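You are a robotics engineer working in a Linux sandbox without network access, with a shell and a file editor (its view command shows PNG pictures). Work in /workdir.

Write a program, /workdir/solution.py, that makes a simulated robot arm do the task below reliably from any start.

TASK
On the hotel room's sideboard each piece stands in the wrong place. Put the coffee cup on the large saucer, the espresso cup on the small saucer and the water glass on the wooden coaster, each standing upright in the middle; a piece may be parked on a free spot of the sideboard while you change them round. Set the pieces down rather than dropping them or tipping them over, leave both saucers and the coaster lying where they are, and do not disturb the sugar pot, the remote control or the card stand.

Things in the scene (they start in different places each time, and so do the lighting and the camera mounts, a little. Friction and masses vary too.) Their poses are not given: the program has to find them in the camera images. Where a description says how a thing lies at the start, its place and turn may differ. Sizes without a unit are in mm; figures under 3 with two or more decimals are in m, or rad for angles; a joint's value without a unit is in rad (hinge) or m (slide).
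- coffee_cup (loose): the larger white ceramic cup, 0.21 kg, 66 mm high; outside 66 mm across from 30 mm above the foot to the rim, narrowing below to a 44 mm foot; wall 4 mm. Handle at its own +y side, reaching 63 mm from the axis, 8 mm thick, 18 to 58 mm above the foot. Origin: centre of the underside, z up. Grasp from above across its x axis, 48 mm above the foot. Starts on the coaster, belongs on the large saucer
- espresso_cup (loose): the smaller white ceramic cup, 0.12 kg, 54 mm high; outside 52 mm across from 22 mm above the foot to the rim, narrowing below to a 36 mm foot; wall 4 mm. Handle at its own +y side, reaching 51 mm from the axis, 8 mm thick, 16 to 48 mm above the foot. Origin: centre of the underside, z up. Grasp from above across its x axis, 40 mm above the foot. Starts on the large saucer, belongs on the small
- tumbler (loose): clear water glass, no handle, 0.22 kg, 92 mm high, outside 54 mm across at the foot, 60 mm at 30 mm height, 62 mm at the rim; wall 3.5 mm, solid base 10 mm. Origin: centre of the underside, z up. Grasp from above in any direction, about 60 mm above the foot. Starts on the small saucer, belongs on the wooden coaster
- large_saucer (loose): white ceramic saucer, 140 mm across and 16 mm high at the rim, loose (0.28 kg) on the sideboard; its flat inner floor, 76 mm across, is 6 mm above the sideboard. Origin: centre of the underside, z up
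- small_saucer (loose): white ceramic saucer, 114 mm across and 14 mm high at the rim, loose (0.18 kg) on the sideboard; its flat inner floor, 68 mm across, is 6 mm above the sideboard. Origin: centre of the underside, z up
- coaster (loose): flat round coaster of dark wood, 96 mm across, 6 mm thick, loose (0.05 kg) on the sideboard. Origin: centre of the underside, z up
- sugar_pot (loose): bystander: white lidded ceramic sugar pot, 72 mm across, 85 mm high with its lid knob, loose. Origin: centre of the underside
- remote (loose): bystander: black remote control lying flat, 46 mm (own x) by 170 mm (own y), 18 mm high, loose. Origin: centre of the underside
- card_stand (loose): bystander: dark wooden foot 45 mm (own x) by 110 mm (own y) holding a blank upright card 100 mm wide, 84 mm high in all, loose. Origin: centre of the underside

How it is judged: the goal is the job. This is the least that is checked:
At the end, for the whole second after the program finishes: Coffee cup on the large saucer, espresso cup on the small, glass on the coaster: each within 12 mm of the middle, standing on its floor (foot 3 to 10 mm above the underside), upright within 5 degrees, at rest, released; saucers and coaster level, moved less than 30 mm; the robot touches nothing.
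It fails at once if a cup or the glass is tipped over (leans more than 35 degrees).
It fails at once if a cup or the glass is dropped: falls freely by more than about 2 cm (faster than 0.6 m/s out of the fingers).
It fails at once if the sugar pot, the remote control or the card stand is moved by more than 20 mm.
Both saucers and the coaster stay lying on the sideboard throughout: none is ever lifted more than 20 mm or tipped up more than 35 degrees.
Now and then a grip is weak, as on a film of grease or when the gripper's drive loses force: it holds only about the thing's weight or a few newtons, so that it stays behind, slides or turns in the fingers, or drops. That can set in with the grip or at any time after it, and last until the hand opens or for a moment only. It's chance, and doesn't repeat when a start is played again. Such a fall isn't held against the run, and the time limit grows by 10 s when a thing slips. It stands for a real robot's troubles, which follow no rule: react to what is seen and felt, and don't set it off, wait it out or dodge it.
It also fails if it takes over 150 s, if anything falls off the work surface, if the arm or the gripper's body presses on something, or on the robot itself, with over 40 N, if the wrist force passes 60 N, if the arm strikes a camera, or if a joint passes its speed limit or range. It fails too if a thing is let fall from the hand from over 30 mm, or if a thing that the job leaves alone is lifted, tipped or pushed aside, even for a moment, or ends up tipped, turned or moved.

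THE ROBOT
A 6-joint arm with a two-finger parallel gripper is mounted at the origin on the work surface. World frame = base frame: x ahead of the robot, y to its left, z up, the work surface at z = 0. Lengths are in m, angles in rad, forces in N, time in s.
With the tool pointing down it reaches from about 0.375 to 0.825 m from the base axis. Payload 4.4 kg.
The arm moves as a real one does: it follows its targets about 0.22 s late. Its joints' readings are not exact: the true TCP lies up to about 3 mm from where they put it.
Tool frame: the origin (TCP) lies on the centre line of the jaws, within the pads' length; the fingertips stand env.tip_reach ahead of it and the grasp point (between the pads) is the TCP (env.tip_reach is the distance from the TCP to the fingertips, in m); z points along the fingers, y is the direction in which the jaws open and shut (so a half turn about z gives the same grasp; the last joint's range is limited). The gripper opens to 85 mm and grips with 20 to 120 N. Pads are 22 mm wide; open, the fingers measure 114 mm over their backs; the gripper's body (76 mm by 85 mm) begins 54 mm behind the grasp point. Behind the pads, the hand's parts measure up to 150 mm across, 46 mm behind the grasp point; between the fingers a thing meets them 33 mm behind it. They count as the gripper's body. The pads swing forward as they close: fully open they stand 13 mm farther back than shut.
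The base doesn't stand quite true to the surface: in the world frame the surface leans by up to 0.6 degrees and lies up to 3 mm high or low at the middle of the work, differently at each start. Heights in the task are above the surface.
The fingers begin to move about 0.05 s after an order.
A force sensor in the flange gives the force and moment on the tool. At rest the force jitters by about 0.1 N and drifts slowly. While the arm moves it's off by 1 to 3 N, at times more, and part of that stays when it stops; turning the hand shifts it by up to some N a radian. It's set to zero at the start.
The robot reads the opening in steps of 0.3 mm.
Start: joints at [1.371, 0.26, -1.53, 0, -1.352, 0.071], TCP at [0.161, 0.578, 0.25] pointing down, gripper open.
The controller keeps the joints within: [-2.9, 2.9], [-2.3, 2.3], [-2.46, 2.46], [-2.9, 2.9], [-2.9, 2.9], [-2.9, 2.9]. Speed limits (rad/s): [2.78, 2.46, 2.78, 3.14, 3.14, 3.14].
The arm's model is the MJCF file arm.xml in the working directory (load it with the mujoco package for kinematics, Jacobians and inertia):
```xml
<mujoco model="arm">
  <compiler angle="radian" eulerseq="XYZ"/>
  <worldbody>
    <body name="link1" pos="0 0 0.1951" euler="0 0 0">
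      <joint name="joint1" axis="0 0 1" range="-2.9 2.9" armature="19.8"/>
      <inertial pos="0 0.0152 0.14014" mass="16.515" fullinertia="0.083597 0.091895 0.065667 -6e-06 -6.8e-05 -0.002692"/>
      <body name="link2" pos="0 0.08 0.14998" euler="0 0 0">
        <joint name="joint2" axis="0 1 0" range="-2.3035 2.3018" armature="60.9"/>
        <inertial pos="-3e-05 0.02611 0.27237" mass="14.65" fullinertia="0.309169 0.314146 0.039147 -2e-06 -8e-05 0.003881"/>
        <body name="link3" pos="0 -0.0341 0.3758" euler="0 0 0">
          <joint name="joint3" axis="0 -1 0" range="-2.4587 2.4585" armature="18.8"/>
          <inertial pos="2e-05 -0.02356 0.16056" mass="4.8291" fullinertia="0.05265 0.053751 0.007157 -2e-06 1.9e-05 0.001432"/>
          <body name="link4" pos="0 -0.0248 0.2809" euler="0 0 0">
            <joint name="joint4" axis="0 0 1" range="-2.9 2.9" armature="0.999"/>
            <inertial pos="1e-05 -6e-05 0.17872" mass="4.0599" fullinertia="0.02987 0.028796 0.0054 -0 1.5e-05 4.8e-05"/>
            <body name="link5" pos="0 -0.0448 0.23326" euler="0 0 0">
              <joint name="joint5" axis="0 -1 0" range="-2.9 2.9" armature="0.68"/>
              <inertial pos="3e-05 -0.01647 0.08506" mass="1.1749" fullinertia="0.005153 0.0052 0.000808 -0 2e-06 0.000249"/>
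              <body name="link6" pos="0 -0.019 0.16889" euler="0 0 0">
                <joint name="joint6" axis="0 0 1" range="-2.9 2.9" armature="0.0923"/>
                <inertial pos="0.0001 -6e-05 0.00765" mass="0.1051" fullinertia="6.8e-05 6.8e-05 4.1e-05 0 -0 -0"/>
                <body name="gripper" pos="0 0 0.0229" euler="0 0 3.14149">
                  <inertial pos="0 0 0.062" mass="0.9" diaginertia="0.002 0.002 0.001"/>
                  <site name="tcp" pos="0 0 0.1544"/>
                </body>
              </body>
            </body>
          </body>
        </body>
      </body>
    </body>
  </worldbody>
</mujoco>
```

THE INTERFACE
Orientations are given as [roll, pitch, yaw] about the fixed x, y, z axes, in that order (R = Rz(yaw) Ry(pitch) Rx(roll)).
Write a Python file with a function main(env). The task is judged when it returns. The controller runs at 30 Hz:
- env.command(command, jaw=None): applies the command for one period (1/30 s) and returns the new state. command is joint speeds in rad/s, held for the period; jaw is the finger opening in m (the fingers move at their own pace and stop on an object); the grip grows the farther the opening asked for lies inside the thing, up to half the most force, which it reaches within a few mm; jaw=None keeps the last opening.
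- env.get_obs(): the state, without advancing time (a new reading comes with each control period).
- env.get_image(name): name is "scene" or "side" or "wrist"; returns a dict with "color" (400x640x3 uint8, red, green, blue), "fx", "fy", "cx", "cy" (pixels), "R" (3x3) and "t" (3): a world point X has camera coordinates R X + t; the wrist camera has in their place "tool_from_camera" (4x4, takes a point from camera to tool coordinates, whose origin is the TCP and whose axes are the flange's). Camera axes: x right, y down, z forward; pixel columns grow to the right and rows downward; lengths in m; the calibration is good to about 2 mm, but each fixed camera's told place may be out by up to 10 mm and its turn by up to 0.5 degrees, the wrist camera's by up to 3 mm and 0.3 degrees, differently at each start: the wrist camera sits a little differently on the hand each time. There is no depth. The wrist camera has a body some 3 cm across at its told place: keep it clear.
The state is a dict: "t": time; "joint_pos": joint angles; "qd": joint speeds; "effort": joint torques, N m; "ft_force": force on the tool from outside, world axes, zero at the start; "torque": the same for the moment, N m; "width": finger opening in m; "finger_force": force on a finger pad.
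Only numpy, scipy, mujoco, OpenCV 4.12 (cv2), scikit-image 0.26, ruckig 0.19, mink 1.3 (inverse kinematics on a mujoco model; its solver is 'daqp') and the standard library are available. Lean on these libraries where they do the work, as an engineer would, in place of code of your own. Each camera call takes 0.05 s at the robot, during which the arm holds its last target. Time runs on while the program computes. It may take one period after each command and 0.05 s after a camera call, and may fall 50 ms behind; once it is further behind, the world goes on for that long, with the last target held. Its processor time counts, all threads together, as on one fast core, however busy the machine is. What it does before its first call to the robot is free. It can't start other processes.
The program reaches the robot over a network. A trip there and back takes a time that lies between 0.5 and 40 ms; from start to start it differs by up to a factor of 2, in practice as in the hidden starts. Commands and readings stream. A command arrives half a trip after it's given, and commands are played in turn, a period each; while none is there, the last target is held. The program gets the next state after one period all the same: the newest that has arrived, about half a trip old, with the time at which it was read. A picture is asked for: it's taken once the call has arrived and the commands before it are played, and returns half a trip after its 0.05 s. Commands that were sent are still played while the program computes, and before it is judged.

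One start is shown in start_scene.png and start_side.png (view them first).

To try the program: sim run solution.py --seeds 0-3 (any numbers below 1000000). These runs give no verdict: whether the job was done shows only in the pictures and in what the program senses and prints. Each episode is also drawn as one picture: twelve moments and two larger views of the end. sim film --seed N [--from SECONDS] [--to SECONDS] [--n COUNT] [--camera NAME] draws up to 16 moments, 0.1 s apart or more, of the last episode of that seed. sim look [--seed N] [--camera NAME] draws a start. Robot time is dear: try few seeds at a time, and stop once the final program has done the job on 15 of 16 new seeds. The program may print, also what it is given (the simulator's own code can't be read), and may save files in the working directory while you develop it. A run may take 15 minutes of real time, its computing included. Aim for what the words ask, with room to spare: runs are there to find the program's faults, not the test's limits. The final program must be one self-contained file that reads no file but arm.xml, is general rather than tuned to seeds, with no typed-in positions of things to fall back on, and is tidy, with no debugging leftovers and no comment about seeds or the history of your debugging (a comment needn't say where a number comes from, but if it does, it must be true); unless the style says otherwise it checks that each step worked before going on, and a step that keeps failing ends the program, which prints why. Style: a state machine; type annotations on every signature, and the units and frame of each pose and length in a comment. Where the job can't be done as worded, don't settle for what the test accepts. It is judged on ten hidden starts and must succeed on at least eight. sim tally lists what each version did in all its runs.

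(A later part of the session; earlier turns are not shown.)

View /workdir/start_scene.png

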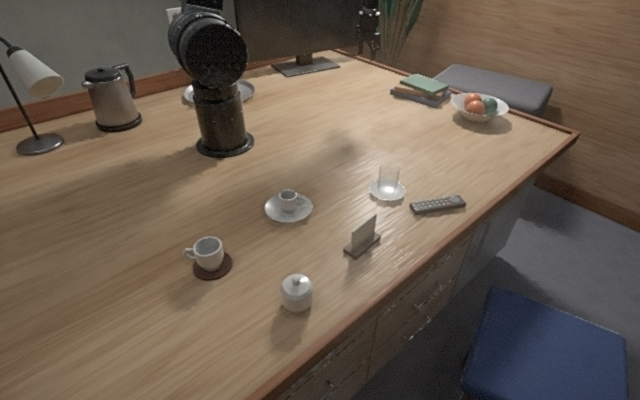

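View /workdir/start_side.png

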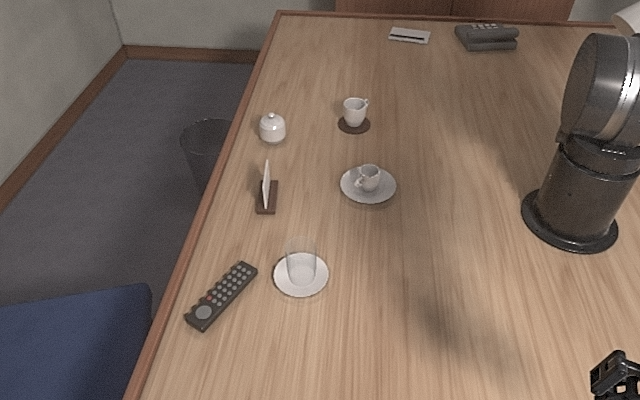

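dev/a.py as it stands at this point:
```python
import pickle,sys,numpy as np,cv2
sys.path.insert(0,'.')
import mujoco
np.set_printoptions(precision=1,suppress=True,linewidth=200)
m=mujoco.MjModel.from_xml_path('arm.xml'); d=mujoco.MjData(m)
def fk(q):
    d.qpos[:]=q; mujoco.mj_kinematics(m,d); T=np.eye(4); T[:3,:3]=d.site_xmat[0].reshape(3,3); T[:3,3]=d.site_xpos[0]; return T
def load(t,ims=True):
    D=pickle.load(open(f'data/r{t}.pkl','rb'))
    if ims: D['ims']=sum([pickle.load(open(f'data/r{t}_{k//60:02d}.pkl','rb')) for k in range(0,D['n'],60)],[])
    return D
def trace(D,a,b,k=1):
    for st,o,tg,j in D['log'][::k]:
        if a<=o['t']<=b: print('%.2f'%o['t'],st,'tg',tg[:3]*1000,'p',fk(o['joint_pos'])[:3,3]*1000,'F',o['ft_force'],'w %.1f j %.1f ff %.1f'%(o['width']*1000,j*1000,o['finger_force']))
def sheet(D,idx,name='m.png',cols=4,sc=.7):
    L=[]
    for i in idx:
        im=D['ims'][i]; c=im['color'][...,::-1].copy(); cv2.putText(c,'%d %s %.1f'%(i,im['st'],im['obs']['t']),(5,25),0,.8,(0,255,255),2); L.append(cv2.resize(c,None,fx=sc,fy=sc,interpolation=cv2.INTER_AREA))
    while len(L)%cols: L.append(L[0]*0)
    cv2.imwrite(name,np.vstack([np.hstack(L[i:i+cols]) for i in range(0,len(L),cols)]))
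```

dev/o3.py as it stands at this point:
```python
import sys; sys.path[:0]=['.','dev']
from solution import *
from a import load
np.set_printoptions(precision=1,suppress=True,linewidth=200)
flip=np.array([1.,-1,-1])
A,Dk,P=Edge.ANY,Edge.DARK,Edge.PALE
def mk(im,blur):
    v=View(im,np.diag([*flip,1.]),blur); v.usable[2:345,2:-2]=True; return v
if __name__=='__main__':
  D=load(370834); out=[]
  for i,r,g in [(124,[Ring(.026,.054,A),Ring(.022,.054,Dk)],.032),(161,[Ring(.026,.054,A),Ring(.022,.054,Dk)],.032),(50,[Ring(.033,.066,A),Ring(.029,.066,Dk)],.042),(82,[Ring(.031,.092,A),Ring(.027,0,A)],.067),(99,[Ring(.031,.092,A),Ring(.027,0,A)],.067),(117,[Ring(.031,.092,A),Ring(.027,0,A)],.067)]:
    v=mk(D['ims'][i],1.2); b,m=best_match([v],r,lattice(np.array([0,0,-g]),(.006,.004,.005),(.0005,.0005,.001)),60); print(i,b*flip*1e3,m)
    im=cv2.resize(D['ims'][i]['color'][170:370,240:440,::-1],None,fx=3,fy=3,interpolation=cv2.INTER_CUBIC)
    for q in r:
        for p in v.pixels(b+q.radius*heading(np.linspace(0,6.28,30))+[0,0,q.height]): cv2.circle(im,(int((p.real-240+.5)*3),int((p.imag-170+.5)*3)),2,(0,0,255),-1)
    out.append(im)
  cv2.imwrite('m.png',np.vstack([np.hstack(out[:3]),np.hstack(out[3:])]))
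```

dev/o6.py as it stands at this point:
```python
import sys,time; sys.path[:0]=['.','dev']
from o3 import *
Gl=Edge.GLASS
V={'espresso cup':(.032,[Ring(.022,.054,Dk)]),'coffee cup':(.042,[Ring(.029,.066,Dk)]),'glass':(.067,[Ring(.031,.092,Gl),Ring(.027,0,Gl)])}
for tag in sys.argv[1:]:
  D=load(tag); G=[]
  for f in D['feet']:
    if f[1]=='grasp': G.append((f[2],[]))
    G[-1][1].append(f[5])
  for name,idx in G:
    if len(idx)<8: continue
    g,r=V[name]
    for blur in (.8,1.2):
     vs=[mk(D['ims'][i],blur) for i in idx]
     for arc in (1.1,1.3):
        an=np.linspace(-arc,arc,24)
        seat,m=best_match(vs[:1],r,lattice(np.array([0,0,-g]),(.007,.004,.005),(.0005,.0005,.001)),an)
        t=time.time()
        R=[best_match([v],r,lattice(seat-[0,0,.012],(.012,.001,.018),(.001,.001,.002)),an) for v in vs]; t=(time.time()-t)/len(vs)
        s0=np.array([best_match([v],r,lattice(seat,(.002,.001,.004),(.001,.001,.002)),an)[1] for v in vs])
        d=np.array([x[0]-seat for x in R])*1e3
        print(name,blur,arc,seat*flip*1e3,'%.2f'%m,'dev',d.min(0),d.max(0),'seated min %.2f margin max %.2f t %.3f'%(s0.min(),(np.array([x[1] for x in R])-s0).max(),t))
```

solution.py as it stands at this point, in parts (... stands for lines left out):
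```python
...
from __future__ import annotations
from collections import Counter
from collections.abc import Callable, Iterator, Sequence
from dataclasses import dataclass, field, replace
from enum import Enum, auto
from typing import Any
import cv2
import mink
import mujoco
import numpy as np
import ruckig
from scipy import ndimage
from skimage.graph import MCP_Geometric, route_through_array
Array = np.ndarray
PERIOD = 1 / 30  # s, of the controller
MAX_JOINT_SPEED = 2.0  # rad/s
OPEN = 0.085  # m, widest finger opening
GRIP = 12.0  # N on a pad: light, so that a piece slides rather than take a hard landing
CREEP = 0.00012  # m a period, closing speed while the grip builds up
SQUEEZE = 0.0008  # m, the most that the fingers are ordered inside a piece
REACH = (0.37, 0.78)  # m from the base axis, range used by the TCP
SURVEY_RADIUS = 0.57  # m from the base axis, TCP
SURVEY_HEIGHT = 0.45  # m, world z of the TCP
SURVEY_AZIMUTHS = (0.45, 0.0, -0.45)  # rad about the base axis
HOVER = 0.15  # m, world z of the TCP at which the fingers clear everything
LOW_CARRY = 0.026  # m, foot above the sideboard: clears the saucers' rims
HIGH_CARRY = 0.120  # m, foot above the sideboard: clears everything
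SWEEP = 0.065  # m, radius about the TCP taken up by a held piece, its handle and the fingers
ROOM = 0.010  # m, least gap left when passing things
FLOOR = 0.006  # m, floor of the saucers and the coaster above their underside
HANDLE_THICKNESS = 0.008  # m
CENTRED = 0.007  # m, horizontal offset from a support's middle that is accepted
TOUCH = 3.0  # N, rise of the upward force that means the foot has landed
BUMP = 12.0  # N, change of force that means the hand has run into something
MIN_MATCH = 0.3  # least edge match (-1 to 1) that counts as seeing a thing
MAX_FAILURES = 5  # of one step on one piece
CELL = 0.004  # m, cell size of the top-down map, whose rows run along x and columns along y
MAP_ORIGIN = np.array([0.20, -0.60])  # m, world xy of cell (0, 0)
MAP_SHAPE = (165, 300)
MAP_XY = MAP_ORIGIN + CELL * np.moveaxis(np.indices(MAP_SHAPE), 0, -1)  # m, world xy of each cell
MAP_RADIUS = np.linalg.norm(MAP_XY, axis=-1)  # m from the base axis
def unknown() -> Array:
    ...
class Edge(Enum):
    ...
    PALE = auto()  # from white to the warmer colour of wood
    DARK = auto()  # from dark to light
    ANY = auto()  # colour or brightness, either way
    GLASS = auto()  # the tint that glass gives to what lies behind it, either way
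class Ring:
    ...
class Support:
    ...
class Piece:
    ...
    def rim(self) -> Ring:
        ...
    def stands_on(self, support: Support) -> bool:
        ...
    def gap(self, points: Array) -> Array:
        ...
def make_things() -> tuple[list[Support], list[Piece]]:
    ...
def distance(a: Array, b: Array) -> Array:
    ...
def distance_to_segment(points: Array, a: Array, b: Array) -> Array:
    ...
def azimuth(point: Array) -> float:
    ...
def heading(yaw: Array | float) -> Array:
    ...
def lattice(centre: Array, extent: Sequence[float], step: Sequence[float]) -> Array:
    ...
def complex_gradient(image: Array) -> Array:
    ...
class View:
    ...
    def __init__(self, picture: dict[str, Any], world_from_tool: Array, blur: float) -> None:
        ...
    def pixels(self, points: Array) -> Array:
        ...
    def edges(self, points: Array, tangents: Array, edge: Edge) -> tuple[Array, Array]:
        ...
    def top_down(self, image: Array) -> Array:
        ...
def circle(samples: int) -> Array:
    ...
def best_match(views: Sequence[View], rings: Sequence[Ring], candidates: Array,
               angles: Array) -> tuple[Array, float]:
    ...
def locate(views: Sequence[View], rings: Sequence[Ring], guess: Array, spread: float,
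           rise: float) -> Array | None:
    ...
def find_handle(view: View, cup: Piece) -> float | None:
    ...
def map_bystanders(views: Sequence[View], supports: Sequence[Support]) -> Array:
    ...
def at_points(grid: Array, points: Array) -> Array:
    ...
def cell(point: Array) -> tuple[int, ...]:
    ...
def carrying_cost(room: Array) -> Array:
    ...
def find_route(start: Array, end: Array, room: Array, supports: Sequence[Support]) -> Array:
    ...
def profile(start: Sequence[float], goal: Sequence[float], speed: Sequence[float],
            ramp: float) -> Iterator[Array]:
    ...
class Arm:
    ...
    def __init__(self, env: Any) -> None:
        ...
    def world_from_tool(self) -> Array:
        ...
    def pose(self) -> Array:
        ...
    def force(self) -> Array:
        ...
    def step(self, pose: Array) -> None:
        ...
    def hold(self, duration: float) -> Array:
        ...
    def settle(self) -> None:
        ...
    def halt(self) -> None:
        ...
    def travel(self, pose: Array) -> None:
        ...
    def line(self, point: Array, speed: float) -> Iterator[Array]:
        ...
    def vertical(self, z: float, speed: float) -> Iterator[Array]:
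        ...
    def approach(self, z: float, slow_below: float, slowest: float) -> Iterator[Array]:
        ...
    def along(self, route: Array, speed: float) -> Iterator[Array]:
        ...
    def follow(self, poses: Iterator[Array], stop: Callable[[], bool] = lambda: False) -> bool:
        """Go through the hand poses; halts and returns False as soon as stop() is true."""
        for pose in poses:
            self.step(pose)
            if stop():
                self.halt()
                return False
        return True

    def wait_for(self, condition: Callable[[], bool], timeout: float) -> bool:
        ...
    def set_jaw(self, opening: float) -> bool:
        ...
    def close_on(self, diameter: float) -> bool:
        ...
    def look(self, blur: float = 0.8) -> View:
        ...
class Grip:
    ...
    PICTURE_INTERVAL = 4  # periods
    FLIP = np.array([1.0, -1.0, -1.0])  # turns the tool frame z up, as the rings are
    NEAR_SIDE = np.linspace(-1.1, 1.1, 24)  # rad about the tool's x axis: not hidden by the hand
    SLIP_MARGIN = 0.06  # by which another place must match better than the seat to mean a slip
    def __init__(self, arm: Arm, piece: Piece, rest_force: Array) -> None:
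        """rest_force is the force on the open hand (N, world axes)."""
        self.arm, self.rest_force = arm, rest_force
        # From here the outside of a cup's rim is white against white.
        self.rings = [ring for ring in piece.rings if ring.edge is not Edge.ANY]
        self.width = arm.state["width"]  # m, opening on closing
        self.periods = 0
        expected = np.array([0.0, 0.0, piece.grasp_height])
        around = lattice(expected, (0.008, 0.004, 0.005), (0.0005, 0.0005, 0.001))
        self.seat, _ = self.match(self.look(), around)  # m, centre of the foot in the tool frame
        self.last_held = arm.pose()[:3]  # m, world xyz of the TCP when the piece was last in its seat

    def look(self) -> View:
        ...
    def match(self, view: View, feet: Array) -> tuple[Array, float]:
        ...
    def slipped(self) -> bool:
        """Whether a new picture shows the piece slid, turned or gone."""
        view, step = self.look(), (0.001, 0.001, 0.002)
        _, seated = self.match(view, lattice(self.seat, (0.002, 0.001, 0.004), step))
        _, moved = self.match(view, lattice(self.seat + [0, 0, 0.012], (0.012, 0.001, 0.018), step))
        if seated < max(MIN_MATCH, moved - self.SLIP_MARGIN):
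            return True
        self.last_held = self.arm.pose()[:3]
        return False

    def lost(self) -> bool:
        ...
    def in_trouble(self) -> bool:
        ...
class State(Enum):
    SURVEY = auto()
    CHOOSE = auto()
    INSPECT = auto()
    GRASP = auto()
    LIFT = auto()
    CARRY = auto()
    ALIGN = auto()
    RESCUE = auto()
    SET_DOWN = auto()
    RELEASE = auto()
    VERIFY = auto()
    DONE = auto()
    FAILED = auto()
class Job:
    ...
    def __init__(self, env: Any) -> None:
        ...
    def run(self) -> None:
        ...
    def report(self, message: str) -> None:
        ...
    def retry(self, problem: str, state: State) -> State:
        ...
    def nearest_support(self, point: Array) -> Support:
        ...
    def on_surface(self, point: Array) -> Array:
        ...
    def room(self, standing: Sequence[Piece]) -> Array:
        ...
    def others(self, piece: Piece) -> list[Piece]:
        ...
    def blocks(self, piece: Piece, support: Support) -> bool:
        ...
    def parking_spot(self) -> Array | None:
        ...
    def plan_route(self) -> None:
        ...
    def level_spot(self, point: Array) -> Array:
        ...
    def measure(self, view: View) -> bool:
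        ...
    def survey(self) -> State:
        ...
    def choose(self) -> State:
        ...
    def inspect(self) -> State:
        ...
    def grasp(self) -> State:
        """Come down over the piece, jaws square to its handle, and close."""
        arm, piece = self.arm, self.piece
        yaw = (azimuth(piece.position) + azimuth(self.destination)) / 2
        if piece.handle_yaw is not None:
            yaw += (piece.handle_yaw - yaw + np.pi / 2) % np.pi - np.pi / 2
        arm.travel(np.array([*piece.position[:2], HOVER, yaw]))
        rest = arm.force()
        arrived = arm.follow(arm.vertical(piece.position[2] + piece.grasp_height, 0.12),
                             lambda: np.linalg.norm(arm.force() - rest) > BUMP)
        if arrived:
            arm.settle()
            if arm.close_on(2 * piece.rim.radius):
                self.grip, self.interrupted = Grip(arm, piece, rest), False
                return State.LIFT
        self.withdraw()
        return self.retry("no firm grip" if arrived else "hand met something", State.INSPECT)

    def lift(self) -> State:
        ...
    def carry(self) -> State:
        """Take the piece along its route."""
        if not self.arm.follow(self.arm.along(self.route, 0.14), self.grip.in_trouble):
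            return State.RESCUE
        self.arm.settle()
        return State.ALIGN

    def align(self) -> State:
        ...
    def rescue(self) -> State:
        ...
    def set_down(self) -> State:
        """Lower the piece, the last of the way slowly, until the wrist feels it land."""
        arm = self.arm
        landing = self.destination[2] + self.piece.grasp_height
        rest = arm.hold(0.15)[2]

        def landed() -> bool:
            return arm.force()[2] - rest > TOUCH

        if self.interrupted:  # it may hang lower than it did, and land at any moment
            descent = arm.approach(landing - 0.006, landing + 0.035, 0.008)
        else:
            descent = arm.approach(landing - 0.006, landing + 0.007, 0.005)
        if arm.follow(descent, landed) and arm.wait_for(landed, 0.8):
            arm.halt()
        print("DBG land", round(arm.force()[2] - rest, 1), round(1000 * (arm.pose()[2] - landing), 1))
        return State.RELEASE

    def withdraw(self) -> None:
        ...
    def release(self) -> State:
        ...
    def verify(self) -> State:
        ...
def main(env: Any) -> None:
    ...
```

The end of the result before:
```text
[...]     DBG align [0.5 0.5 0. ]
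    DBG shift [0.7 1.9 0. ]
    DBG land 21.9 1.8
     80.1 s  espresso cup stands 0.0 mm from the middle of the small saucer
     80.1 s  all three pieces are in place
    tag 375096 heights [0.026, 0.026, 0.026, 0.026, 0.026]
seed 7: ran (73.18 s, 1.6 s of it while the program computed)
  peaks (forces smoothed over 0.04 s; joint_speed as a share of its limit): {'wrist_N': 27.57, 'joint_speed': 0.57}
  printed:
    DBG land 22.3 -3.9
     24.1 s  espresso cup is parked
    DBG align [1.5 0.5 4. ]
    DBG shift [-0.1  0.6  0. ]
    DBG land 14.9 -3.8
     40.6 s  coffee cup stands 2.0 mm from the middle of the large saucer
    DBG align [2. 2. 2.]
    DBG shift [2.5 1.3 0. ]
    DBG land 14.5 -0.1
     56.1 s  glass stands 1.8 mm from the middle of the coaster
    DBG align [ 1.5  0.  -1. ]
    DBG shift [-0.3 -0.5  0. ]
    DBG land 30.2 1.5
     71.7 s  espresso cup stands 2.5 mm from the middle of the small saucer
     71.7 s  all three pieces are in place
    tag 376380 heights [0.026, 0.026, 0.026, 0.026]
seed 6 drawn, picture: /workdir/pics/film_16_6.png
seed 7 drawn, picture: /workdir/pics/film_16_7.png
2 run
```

```bash
cd /workdir; python - <<'E'
import sys; sys.path.insert(0,'dev')
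from a import *
D=load(375096)
print([(n,round(t,1)) for n,t,_ in D['ev']])
for n,t,_ in D['ev']:
    if n=='rescue':
        trace(D,t-1.2,t+.6)
        F=[f for f in D['feet'] if t-1.5<f[0]<t]
        for f in F: print('%.2f'%f[0],f[1],f[2],f[3]*1000,'%.2f'%f[4],f[5])
        sheet(D,sorted({f[5] for f in F})[-4:],sc=1,cols=2)
E
```

View /workdir/pics/film_16_6.png

```text
[('survey', 0.1), ('choose', 5.1), ('inspect', 5.1), ('grasp', 8.5), ('lift', 12.2), ('carry', 13.5), ('align', 16.1), ('set_down', 16.1), ('release', 19.7), ('verify', 21.2), ('choose', 21.3), ('inspect', 21.3), ('grasp', 23.0), ('lift', 27.4), ('carry', 28.5), ('align', 33.6), ('set_down', 34.0), ('release', 37.2), ('verify', 38.7), ('choose', 38.7), ('inspect', 38.7), ('grasp', 40.8), ('lift', 44.8), ('carry', 45.9), ('align', 49.3), ('set_down', 49.8), ('release', 52.7), ('verify', 54.2), ('choose', 54.3), ('inspect', 54.3), ('grasp', 56.2), ('lift', 60.1), ('rescue', 60.8), ('set_down', 61.9), ('release', 62.8), ('verify', 64.4), ('choose', 64.4), ('inspect', 64.4), ('grasp', 65.7), ('lift', 69.5), ('carry', 70.8), ('align', 75.5), ('set_down', 76.0), ('release', 78.5), ('verify', 80.1), ('choose', 80.1)]
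59.56 grasp tg [616. 228.  38.] p [616.7 228.1  38.5] F [ 1.9 -1.3 -0. ] w 51.9 j 51.9 ff 0.0
59.59 grasp tg [616. 228.  38.] p [616.7 228.1  38.5] F [ 1.8 -1.8 -0.1] w 51.9 j 51.8 ff 0.0
59.62 grasp tg [616. 228.  38.] p [616.7 228.1  38.6] F [ 1.9 -1.7 -0.1] w 51.9 j 51.7 ff 0.0
59.66 grasp tg [616. 228.  38.] p [616.7 228.1  38.6] F [ 1.9 -1.5  0.2] w 51.6 j 51.6 ff 0.1
59.69 grasp tg [616. 228.  38.] p [616.7 228.1  38.6] F [ 1.8 -1.5  0. ] w 51.6 j 51.4 ff 0.1
59.73 grasp tg [616. 228.  38.] p [616.7 228.1  38.6] F [ 1.8 -1.8 -0. ] w 51.6 j 51.3 ff 0.1
59.76 grasp tg [616. 228.  38.] p [616.7 228.1  38.5] F [ 1.7 -1.6 -0.1] w 51.3 j 51.2 ff 0.1
59.79 grasp tg [616. 228.  38.] p [616.7 228.1  38.6] F [ 1.9 -1.7  0.2] w 51.3 j 51.1 ff 0.1
59.83 grasp tg [616. 228.  38.] p [616.7 228.1  38.6] F [ 1.8 -1.5 -0.2] w 51.3 j 51.0 ff 0.1
59.86 grasp tg [616. 228.  38.] p [616.7 228.1  38.5] F [ 1.9 -1.4  0.1] w 50.9 j 50.8 ff 0.1
59.89 grasp tg [616. 228.  38.] p [616.7 228.1  38.6] F [ 2.2 -1.7  0.1] w 50.9 j 50.7 ff 0.1
59.92 grasp tg [616. 228.  38.] p [616.7 228.1  38.6] F [ 1.9 -1.7  0.7] w 50.9 j 50.6 ff 0.5
59.96 grasp tg [616. 228.  38.] p [616.7 228.1  38.6] F [ 1.4 -1.2  2.9] w 50.6 j 50.5 ff 2.9
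59.99 grasp tg [616. 228.  38.] p [616.7 228.1  38.6] F [ 0.7 -1.4  4.5] w 50.6 j 50.4 ff 5.9
60.02 grasp tg [616. 228.  38.] p [616.7 228.1  38.6] F [ 0.9 -1.4  5.8] w 50.6 j 50.3 ff 8.6
60.06 grasp tg [616. 228.  38.] p [616.7 228.1  38.6] F [ 0.8 -1.4  6.8] w 50.6 j 50.3 ff 10.5
60.09 grasp tg [616. 228.  38.] p [616.7 228.1  38.6] F [ 0.5 -1.3  7.6] w 50.6 j 50.3 ff 11.7
60.12 grasp tg [616. 228.  38.] p [616.7 228.1  38.6] F [ 0.4 -1.8  7.8] w 50.6 j 50.3 ff 12.2
60.21 lift tg [616. 228.  38.] p [616.7 228.1  38.6] F [ 0.4 -1.6  8.1] w 50.6 j 50.3 ff 12.3
60.24 lift tg [616. 228.  38.] p [616.7 228.1  38.6] F [ 0.5 -1.5  8. ] w 50.6 j 50.3 ff 12.3
60.27 lift tg [616.  228.   38.2] p [616.7 228.1  38.6] F [ 0.5 -1.7  8. ] w 50.6 j 50.3 ff 12.3
60.31 lift tg [616.  228.   38.6] p [616.7 228.1  38.6] F [ 0.5 -1.5  8.3] w 50.6 j 50.3 ff 12.3
60.39 lift tg [616.  228.   39.4] p [616.7 228.1  38.6] F [ 0.7 -1.6  8.1] w 50.6 j 50.3 ff 12.3
60.42 lift tg [616.  228.   40.6] p [616.7 228.1  38.6] F [ 0.6 -1.5  8.1] w 50.6 j 50.3 ff 12.3
60.46 lift tg [616.  228.   42.1] p [616.7 228.1  38.6] F [ 0.7 -1.4  8. ] w 50.6 j 50.3 ff 12.3
60.49 lift tg [616. 228.  44.] p [616.7 228.1  38.6] F [ 0.6 -1.5  8. ] w 50.6 j 50.3 ff 12.3
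60.58 lift tg [616.  228.   46.2] p [616.8 228.1  38.9] F [ 1.8 -1.6 -1.2] w 50.6 j 50.3 ff 12.8
60.61 lift tg [616.  228.   48.7] p [617.  228.2  39.3] F [ 1.7 -1.8 -1.6] w 50.6 j 50.3 ff 12.8
60.64 lift tg [616.  228.   51.3] p [617.1 228.3  40.1] F [ 2.4 -0.9 -1.4] w 50.6 j 50.3 ff 12.8
60.67 lift tg [616.  228.   53.9] p [616.6 228.1  41.1] F [ 1.4 -1.2 -1.7] w 50.6 j 50.3 ff 12.8
60.76 lift tg [616.  228.   56.3] p [615.4 227.5  45.2] F [ 1.1 -2.3 -2.1] w 50.6 j 50.3 ff 12.8
60.79 rescue tg [616.6 228.1  41.1] p [615.4 227.5  47.2] F [ 1.1 -1.7 -0.7] w 50.6 j 50.3 ff 12.8
60.83 rescue tg [616.6 228.1  41.1] p [615.9 227.7  49.1] F [ 2.4 -1.6 -0.4] w 50.6 j 50.3 ff 12.8
60.86 rescue tg [616.6 228.1  41.1] p [616.3 227.9  50.2] F [ 2.1 -1.3  0.3] w 50.6 j 50.3 ff 12.8
60.89 rescue tg [616.6 228.1  41.1] p [616.5 228.   50.6] F [ 2.3 -0.6 -0.5] w 50.6 j 50.3 ff 12.8
60.92 rescue tg [616.6 228.1  41.1] p [616.4 228.   50.5] F [ 2.3 -0.8 -1. ] w 50.6 j 50.3 ff 12.8
60.96 rescue tg [616.6 228.1  41.1] p [616.3 227.9  50.2] F [ 1.9 -1.4 -1.3] w 50.6 j 50.3 ff 12.8
60.99 rescue tg [616.6 228.1  41.1] p [616.2 227.9  49.8] F [ 1.8 -1.7 -1.1] w 50.6 j 50.3 ff 12.8
61.02 rescue tg [616.6 228.1  41.1] p [616.3 227.9  49. ] F [ 1.8 -1.4 -0.9] w 50.6 j 50.3 ff 12.8
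61.06 rescue tg [616.6 228.1  41.1] p [616.5 227.9  48. ] F [ 2.2 -2.1 -0.7] w 50.6 j 50.3 ff 12.8
61.09 rescue tg [616.6 228.1  41.1] p [616.6 227.8  46.8] F [ 1.8 -2.4 -0.7] w 50.6 j 50.3 ff 12.8
61.12 rescue tg [616.6 228.1  41.1] p [616.4 227.6  45.6] F [ 2.4 -1.6 -0.5] w 50.6 j 50.3 ff 12.8
61.16 rescue tg [616.6 228.1  41.1] p [616.1 227.6  44.3] F [ 1.8 -1.1 -1.1] w 50.6 j 50.3 ff 12.8
61.19 rescue tg [616.6 228.1  41.1] p [615.8 227.5  43.1] F [ 1.7 -1.6 -1.1] w 50.6 j 50.3 ff 12.8
61.23 rescue tg [616.6 228.1  41.1] p [615.6 227.3  42.1] F [ 2.  -1.8 -0.9] w 50.6 j 50.3 ff 12.8
61.26 rescue tg [616.6 228.1  41.1] p [615.4 227.3  41.3] F [ 1.5 -1.4 -1.2] w 50.6 j 50.3 ff 12.8
61.29 rescue tg [616.6 228.1  41.1] p [615.2 227.2  40.7] F [ 1.6 -1.5 -0.3] w 50.6 j 50.3 ff 12.8
61.33 rescue tg [616.6 228.1  41.1] p [615.2 227.2  40.3] F [ 1.3 -1.5 -0.4] w 50.6 j 50.3 ff 12.8
61.36 rescue tg [616.6 228.1  41.1] p [615.2 227.2  40.1] F [ 1.1 -1.8 -0.8] w 50.6 j 50.3 ff 12.8
60.12 grasp espresso cup [-1.5  0.  36. ] 0.43 96
60.31 lift espresso cup [-3.5  1.  40. ] 0.45 97
60.31 lift espresso cup [-13.5   1.   60. ] 0.51 97
60.49 lift espresso cup [-3.5  1.  40. ] 0.45 98
60.49 lift espresso cup [-12.5   1.   58. ] 0.50 98
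60.67 lift espresso cup [-3.5  1.  40. ] 0.44 99
60.67 lift espresso cup [-13.5   1.   60. ] 0.52 99
```

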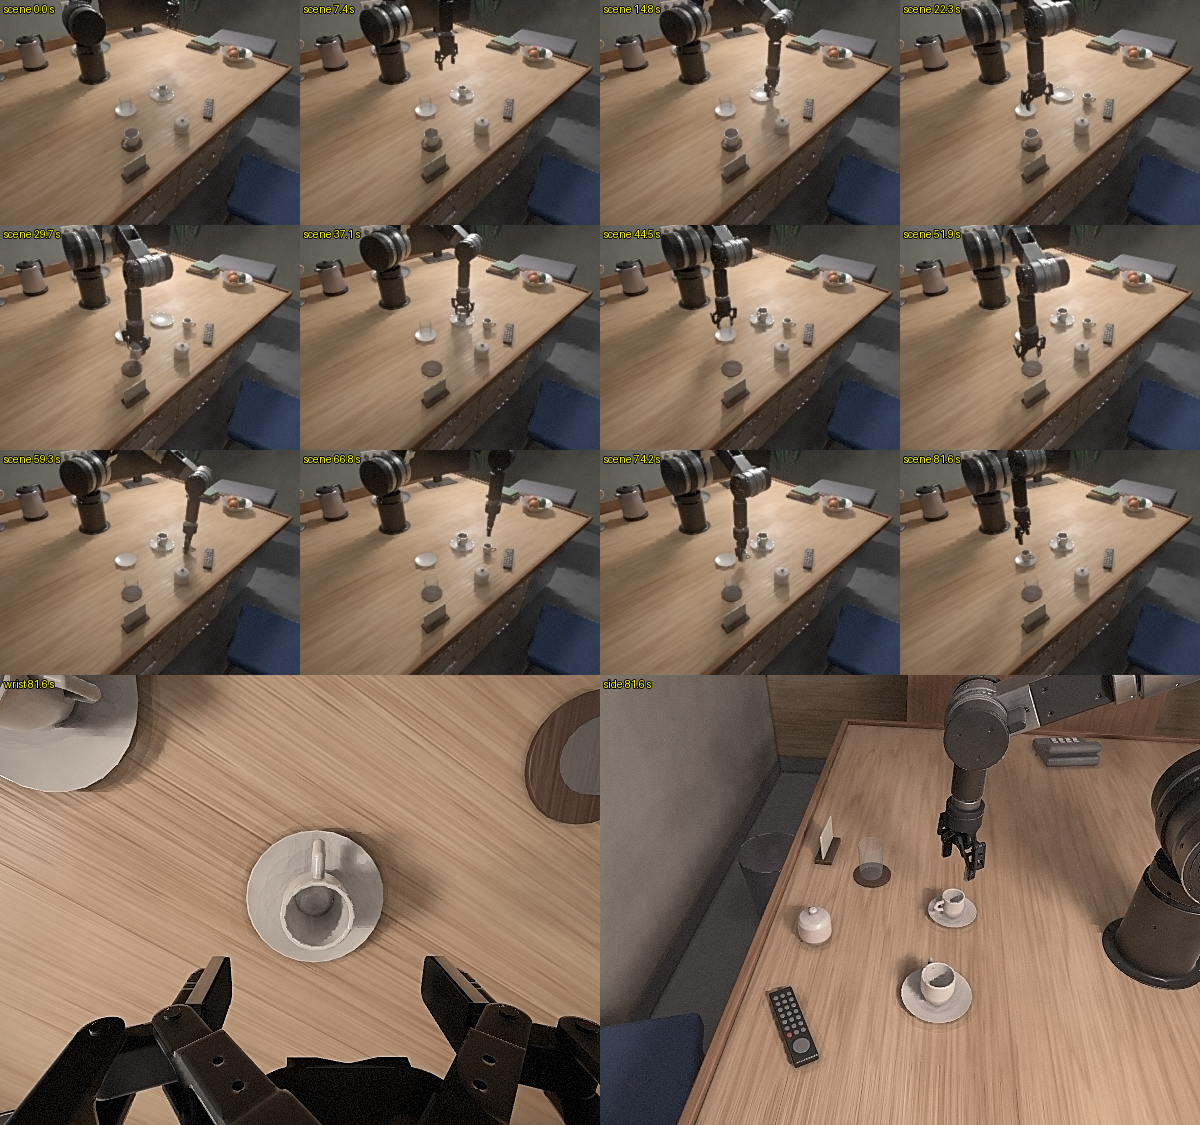

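View /workdir/m.png

```bash
cd /workdir; python - <<'E'
import sys; sys.path.insert(0,'dev')
from a import *
out=[]
for tag in (375096,376380):
  D=load(tag)
  for f in D['feet']:
    if f[1]=='grasp': print(tag,f[2],f[3]*1e3,'%.2f'%f[4]); out.append(cv2.resize(D['ims'][f[5]]['color'][170:370,240:440,::-1],None,fx=2,fy=2))
out.append(out[0]*0)
cv2.imwrite('m1.png',np.vstack([np.hstack(out[:5]),np.hstack(out[5:10])]))
E
```

View /workdir/m1.png

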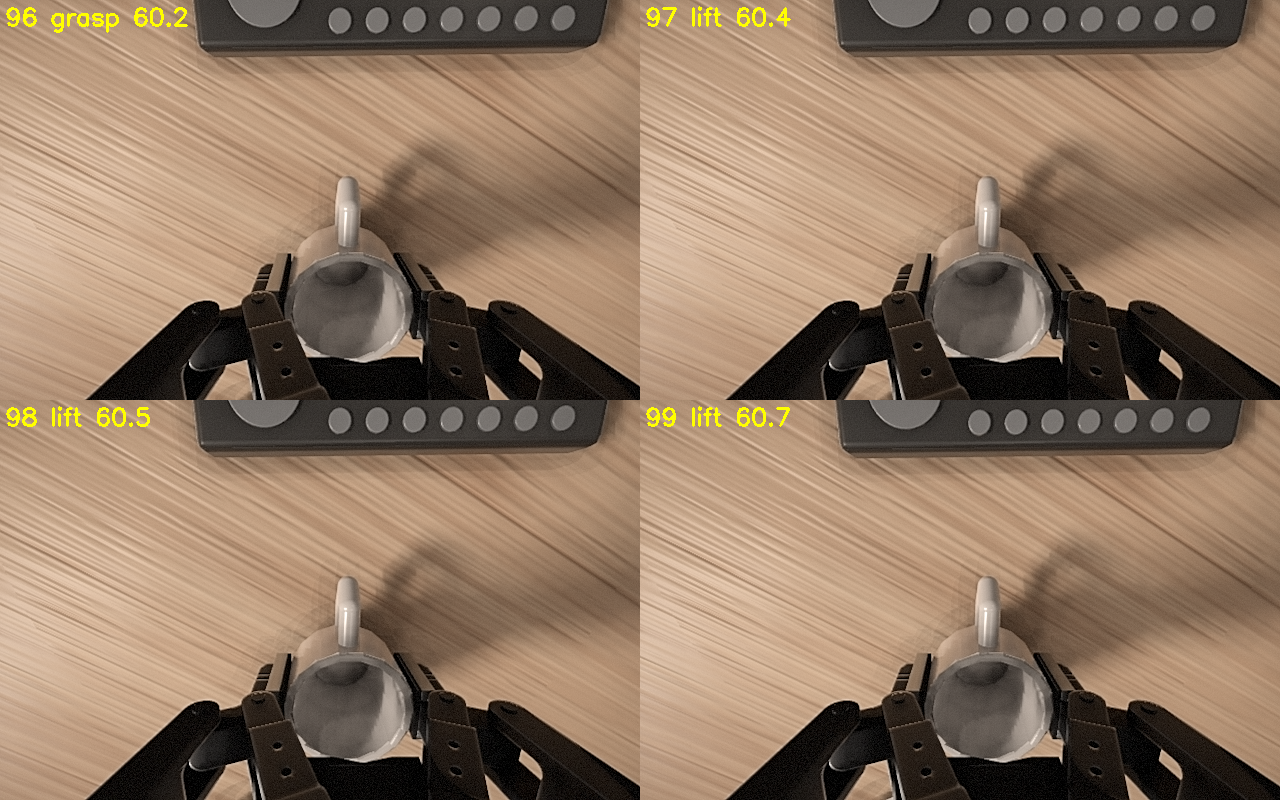

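```text
375096 espresso cup [ 0.  -1.5 37. ] 0.51
375096 coffee cup [-1.   0.5 43. ] 0.80
375096 glass [-2.  1. 71.] 0.65
375096 espresso cup [-1.5  0.  36. ] 0.43
375096 espresso cup [-1.5  0.5 37. ] 0.53
376380 espresso cup [ 0.5 -1.  32. ] 0.88
376380 coffee cup [ 0.5 -1.  44. ] 0.59
376380 glass [-1. -1. 69.] 0.64
376380 espresso cup [ 0. -1. 33.] 0.89
```

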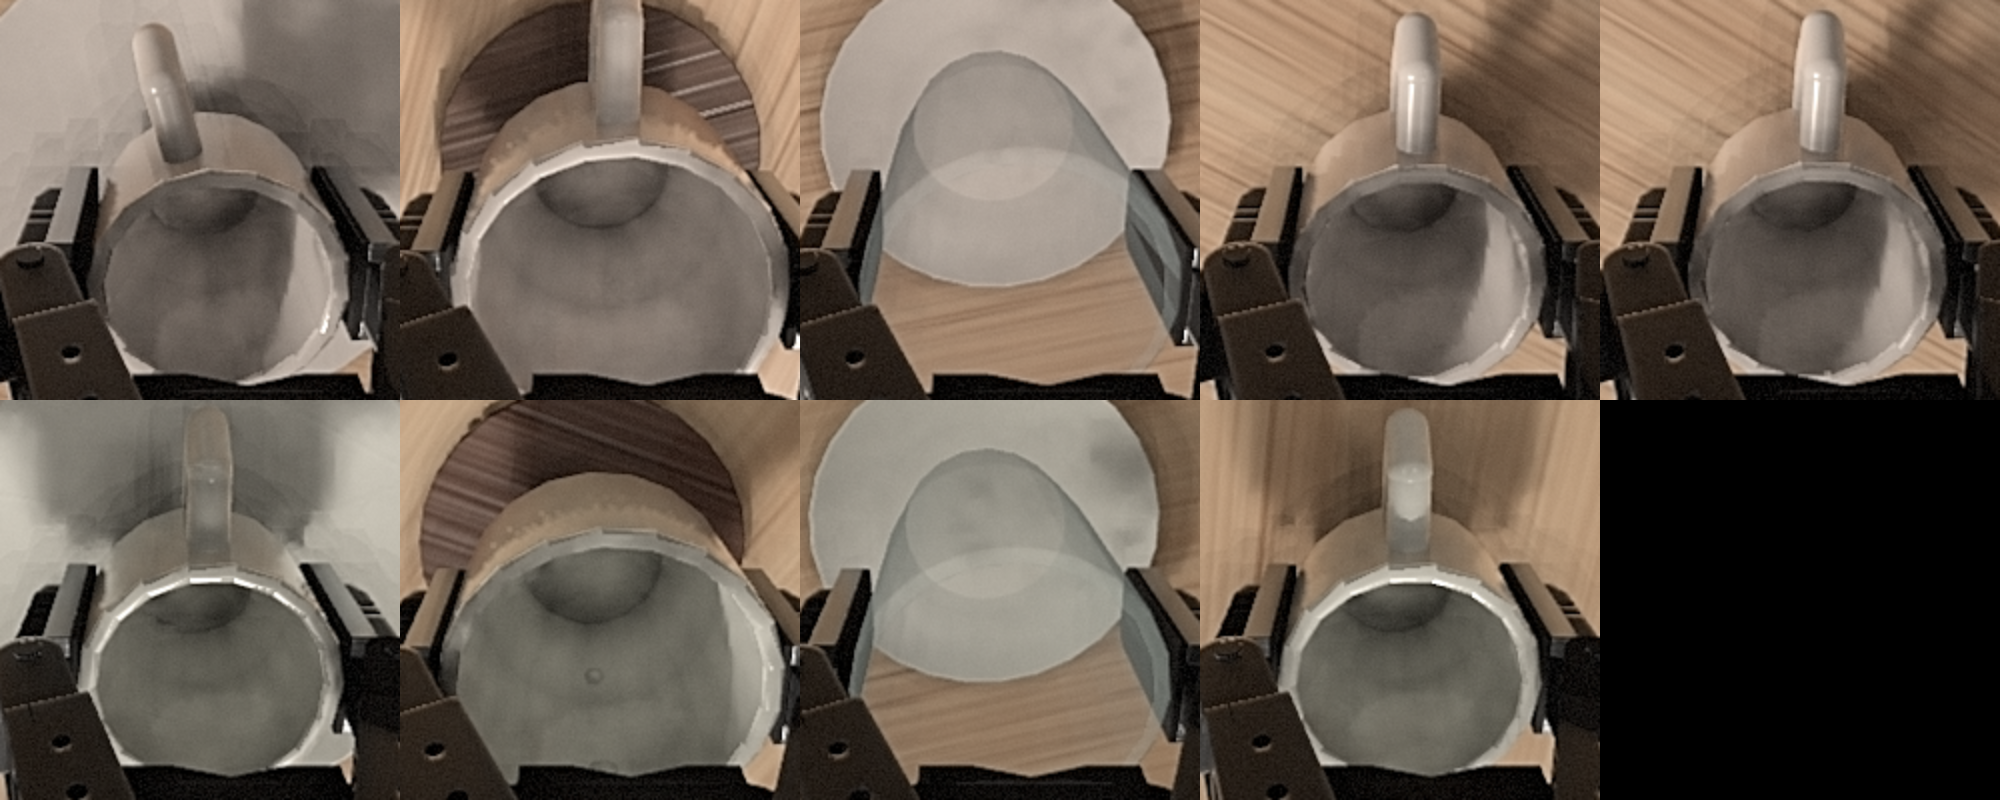

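```bash
cd /workdir; cat > dev/o6.py <<'E'
import sys,time; sys.path[:0]=['.','dev']
from o3 import *
_,P_=make_things(); PC={p.name:p for p in P_}
an=np.linspace(-1.1,1.1,24); st=(.001,.001,.002); Z=np.zeros(3)
seatL=lattice(Z,(.002,.001,.004),st); mv=np.vstack([lattice(np.array([0,0,-.016]),(.002,.001,.014),st),lattice(Z,(.012,.001,.004),st)])
for tag in sys.argv[1:]:
  D=load(tag); G=[]
  for f in D['feet']:
    if f[1]=='grasp': G.append((f[2],[]))
    if f[5] not in G[-1][1]: G[-1][1].append(f[5])
  for name,idx in G:
    p=PC[name]; vs=[mk(D['ims'][i],.8) for i in idx]; print(tag,name[:3],len(idx),end=' ')
    for r in (p.rings,p.rings[1:]):
        seat,m=best_match(vs[:1],r,lattice(np.array([0,0,-p.grasp_height]),(.008,.004,.005),(.0005,.0005,.001)),an)
        sc=lambda L,d=Z:np.array([best_match([v],r,L+seat+d,an)[1] for v in vs])
        s0=sc(seatL); s1=sc(mv)
        print(seat*flip*1e3,'%.2f min %.2f margin %.2f'%(m,s0.min(),(s1-s0).max()),'fake',' '.join('%.2f'%np.min(s0-sc(seatL,np.array(d)*1e-3)) for d in [(0,0,10),(0,0,18),(6,0,0),(-6,0,0)]),end=' | ')
    print()
E
python dev/o6.py 370834 375096 376380
```

```text
370834 esp 20 [ 0. -0. 30.] 0.67 min 0.66 margin 0.00 fake 0.31 0.52 0.49 0.32 | [-0.5  0.5 32. ] 0.84 min 0.84 margin 0.00 fake 0.33 0.77 0.65 0.69 | 
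370834 cof 52 [ 2.   0.5 43. ] 0.68 min 0.64 margin 0.00 fake 0.04 0.28 0.33 0.26 | [ 2.5  0.5 42. ] 0.78 min 0.77 margin 0.00 fake 0.04 0.51 0.38 0.56 | 
370834 gla 39 [-1.5 -0.  68. ] 0.62 min 0.51 margin 0.00 fake 0.02 0.13 0.28 0.19 | [-1. -0. 65.] 0.71 min 0.61 margin 0.01 fake -0.02 0.05 0.30 0.26 | 
370834 esp 2 [-0.5  0.5 31. ] 0.72 min 0.72 margin 0.00 fake 0.32 0.54 0.53 0.38 | [ 0.   0.5 30. ] 0.85 min 0.85 margin 0.00 fake 0.46 0.84 0.69 0.73 | 
370834 esp 2 [-1.5  0.5 33. ] 0.72 min 0.72 margin 0.00 fake 0.30 0.50 0.51 0.36 | [ 0.   0.5 30. ] 0.84 min 0.84 margin 0.00 fake 0.42 0.82 0.70 0.71 | 
370834 esp 31 [-1.   0.5 32. ] 0.73 min 0.65 margin 0.00 fake 0.28 0.45 0.44 0.29 | [ 0.   0.5 30. ] 0.85 min 0.82 margin 0.00 fake 0.45 0.77 0.65 0.64 | 
375096 esp 20 [-3.5  1.5 36. ] 0.44 min 0.42 margin 0.02 fake 0.05 0.30 0.13 0.08 | [ 0.  -1.5 37. ] 0.51 min 0.41 margin 0.00 fake 0.07 0.24 0.09 0.14 | 
375096 cof 36 [-1.   0.5 43. ] 0.71 min 0.67 margin 0.00 fake 0.07 0.32 0.46 0.35 | [-1.   0.5 43. ] 0.80 min 0.76 margin 0.00 fake 0.15 0.62 0.45 0.62 | 
375096 gla 27 [-2.  1. 71.] 0.65 min 0.50 margin 0.00 fake -0.04 0.03 0.22 0.05 | [-2.5  1.  71. ] 0.76 min 0.57 margin 0.01 fake -0.02 0.01 0.26 0.03 | 
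375096 esp 4 [-2. -0. 37.] 0.50 min 0.49 margin 0.00 fake 0.15 0.24 0.31 0.13 | [-1.5 -0.  36. ] 0.43 min 0.44 margin 0.00 fake 0.21 0.32 0.18 0.19 | 
375096 esp 34 [-1.5  0.5 37. ] 0.56 min 0.55 margin 0.00 fake 0.12 0.30 0.35 0.17 | [-1.5  0.5 37. ] 0.53 min 0.52 margin 0.00 fake 0.16 0.41 0.29 0.22 | 
376380 esp 29 [ 2.  -1.5 28. ] 0.70 min 0.69 margin 0.00 fake 0.26 0.49 0.48 0.29 | [ 0.5 -1.  32. ] 0.88 min 0.88 margin 0.00 fake 0.37 0.66 0.62 0.63 | 
376380 cof 28 [ 1. -1. 42.] 0.64 min 0.55 margin 0.00 fake 0.10 0.25 0.29 0.27 | [ 0.5 -1.  44. ] 0.59 min 0.54 margin 0.00 fake 0.05 0.41 0.17 0.36 | 
376380 gla 32 [-1. -1. 69.] 0.64 min 0.52 margin 0.00 fake -0.03 0.04 0.27 0.00 | [-0.5 -1.5 66. ] 0.76 min 0.65 margin 0.00 fake -0.03 0.02 0.33 0.11 | 
376380 esp 28 [ 0. -1. 33.] 0.80 min 0.74 margin 0.00 fake 0.18 0.35 0.50 0.27 | [ 0. -1. 33.] 0.89 min 0.88 margin 0.00 fake 0.39 0.60 0.64 0.60 |
```

```bash
cd /workdir; python - <<'E'
s=open('solution.py').read()
def rep(a,b,n=1):
    global s
    assert s.count(a)==n,(a,s.count(a)); s=s.replace(a,b)
rep('''        self.arm, self.rest_force = arm, rest_force
        # From here the outside of a cup's rim is white against white.
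        self.rings = [ring for ring in piece.rings if ring.edge is not Edge.ANY]
''','''        self.arm, self.rings, self.rest_force = arm, piece.rings, rest_force
''')
rep('''        _, moved = self.match(view, lattice(self.seat + [0, 0, 0.012], (0.012, 0.001, 0.018), step))
''','''        slid = lattice(self.seat + [0, 0, 0.016], (0.002, 0.001, 0.014), step)
        turned = lattice(self.seat, (0.012, 0.001, 0.004), step)
        _, moved = self.match(view, np.vstack([slid, turned]))
''')
rep('''        """Go through the hand poses; halts and returns False as soon as stop() is true."""''','''        """Go through the hand poses; breaks off and returns False as soon as stop() is true."""''')
rep('''            if stop():
                self.halt()
''','''            if stop():
''')
rep('''                return State.LIFT
''','''                return State.LIFT
        else:
            arm.halt()
''')
rep('''0.14), self.grip.in_trouble):
''','''0.14), self.grip.in_trouble):
            self.arm.halt()
''')
rep('''        if arm.follow(descent, landed) and arm.wait_for(landed, 0.8):
''','''        if not arm.follow(descent, landed) or arm.wait_for(landed, 0.8):
''')
open('solution.py','w').write(s)
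E
cat > dev/fault.py <<'E'

_act={}
def _hook(e,jaw):
    t=e.job.arm.state['t']
    if _act:
        if jaw>.08: _act.clear(); e.fake={}; return jaw
        _act['j']+=np.clip((e.o['finger_force']-_act['f'])/25e3*.15,-3e-5,1e-4)
        return _act['j']
    for f in _F:
        if e.job.piece.name[0]==f[0] and e.st==f[1] and t-e.t0>f[2]:
            _F.remove(f); _act.update(j=jaw+.00025,f=f[3]); e.fake={'finger_force':12.}; print('INJECT',f,'%.2f'%t); return _act['j']
    return jaw
E
cat solution.py dev/rec.py dev/fault.py > dev/run.py; echo "_F=[('e','carry',2.0,.4),('c','carry',2.0,.8),('g','lift',0,.5),('g','carry',2.5,.8)]" >> dev/run.py;  sim run dev/run.py --seeds 8
```

```text
seed 8: ran (76.68 s, 3.52 s of it while the program computed)
  peaks (forces smoothed over 0.04 s; joint_speed as a share of its limit): {'wrist_N': 25.48, 'joint_speed': 0.61}
  printed:
      8.3 s  espresso cup: handle not found (1 of 5)
    INJECT ('e', 'carry', 2.0, 0.4) 17.02
    DBG land 0.3 -5.5
     25.2 s  espresso cup: slipped or met something, and was let go of (1 of 5)
    INJECT ('c', 'carry', 2.0, 0.8) 35.24
    DBG land 5.6 27.1
     38.9 s  coffee cup: slipped or met something, and was let go of (1 of 5)
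    DBG align [-1. -1.  2.]
    DBG shift [-0.  -0.2  0. ]
    DBG land 21.9 -1.2
     55.6 s  coffee cup stands 2.7 mm from the middle of the large saucer
    INJECT ('g', 'lift', 0, 0.5) 61.12
    DBG land 0.9 -5.6
     73.1 s  glass: not seen standing upright (1 of 5)
     73.6 s  glass: not seen standing upright (2 of 5)
     74.0 s  glass: not seen standing upright (3 of 5)
     74.5 s  glass: not seen standing upright (4 of 5)
     74.9 s  glass: not seen standing upright (5 of 5)
     74.9 s  job not done
    tag 339587 heights [0.026, 0.026, 0.026, 0.12]
seed 8 drawn, picture: /workdir/pics/film_17_8.png
1 run
```

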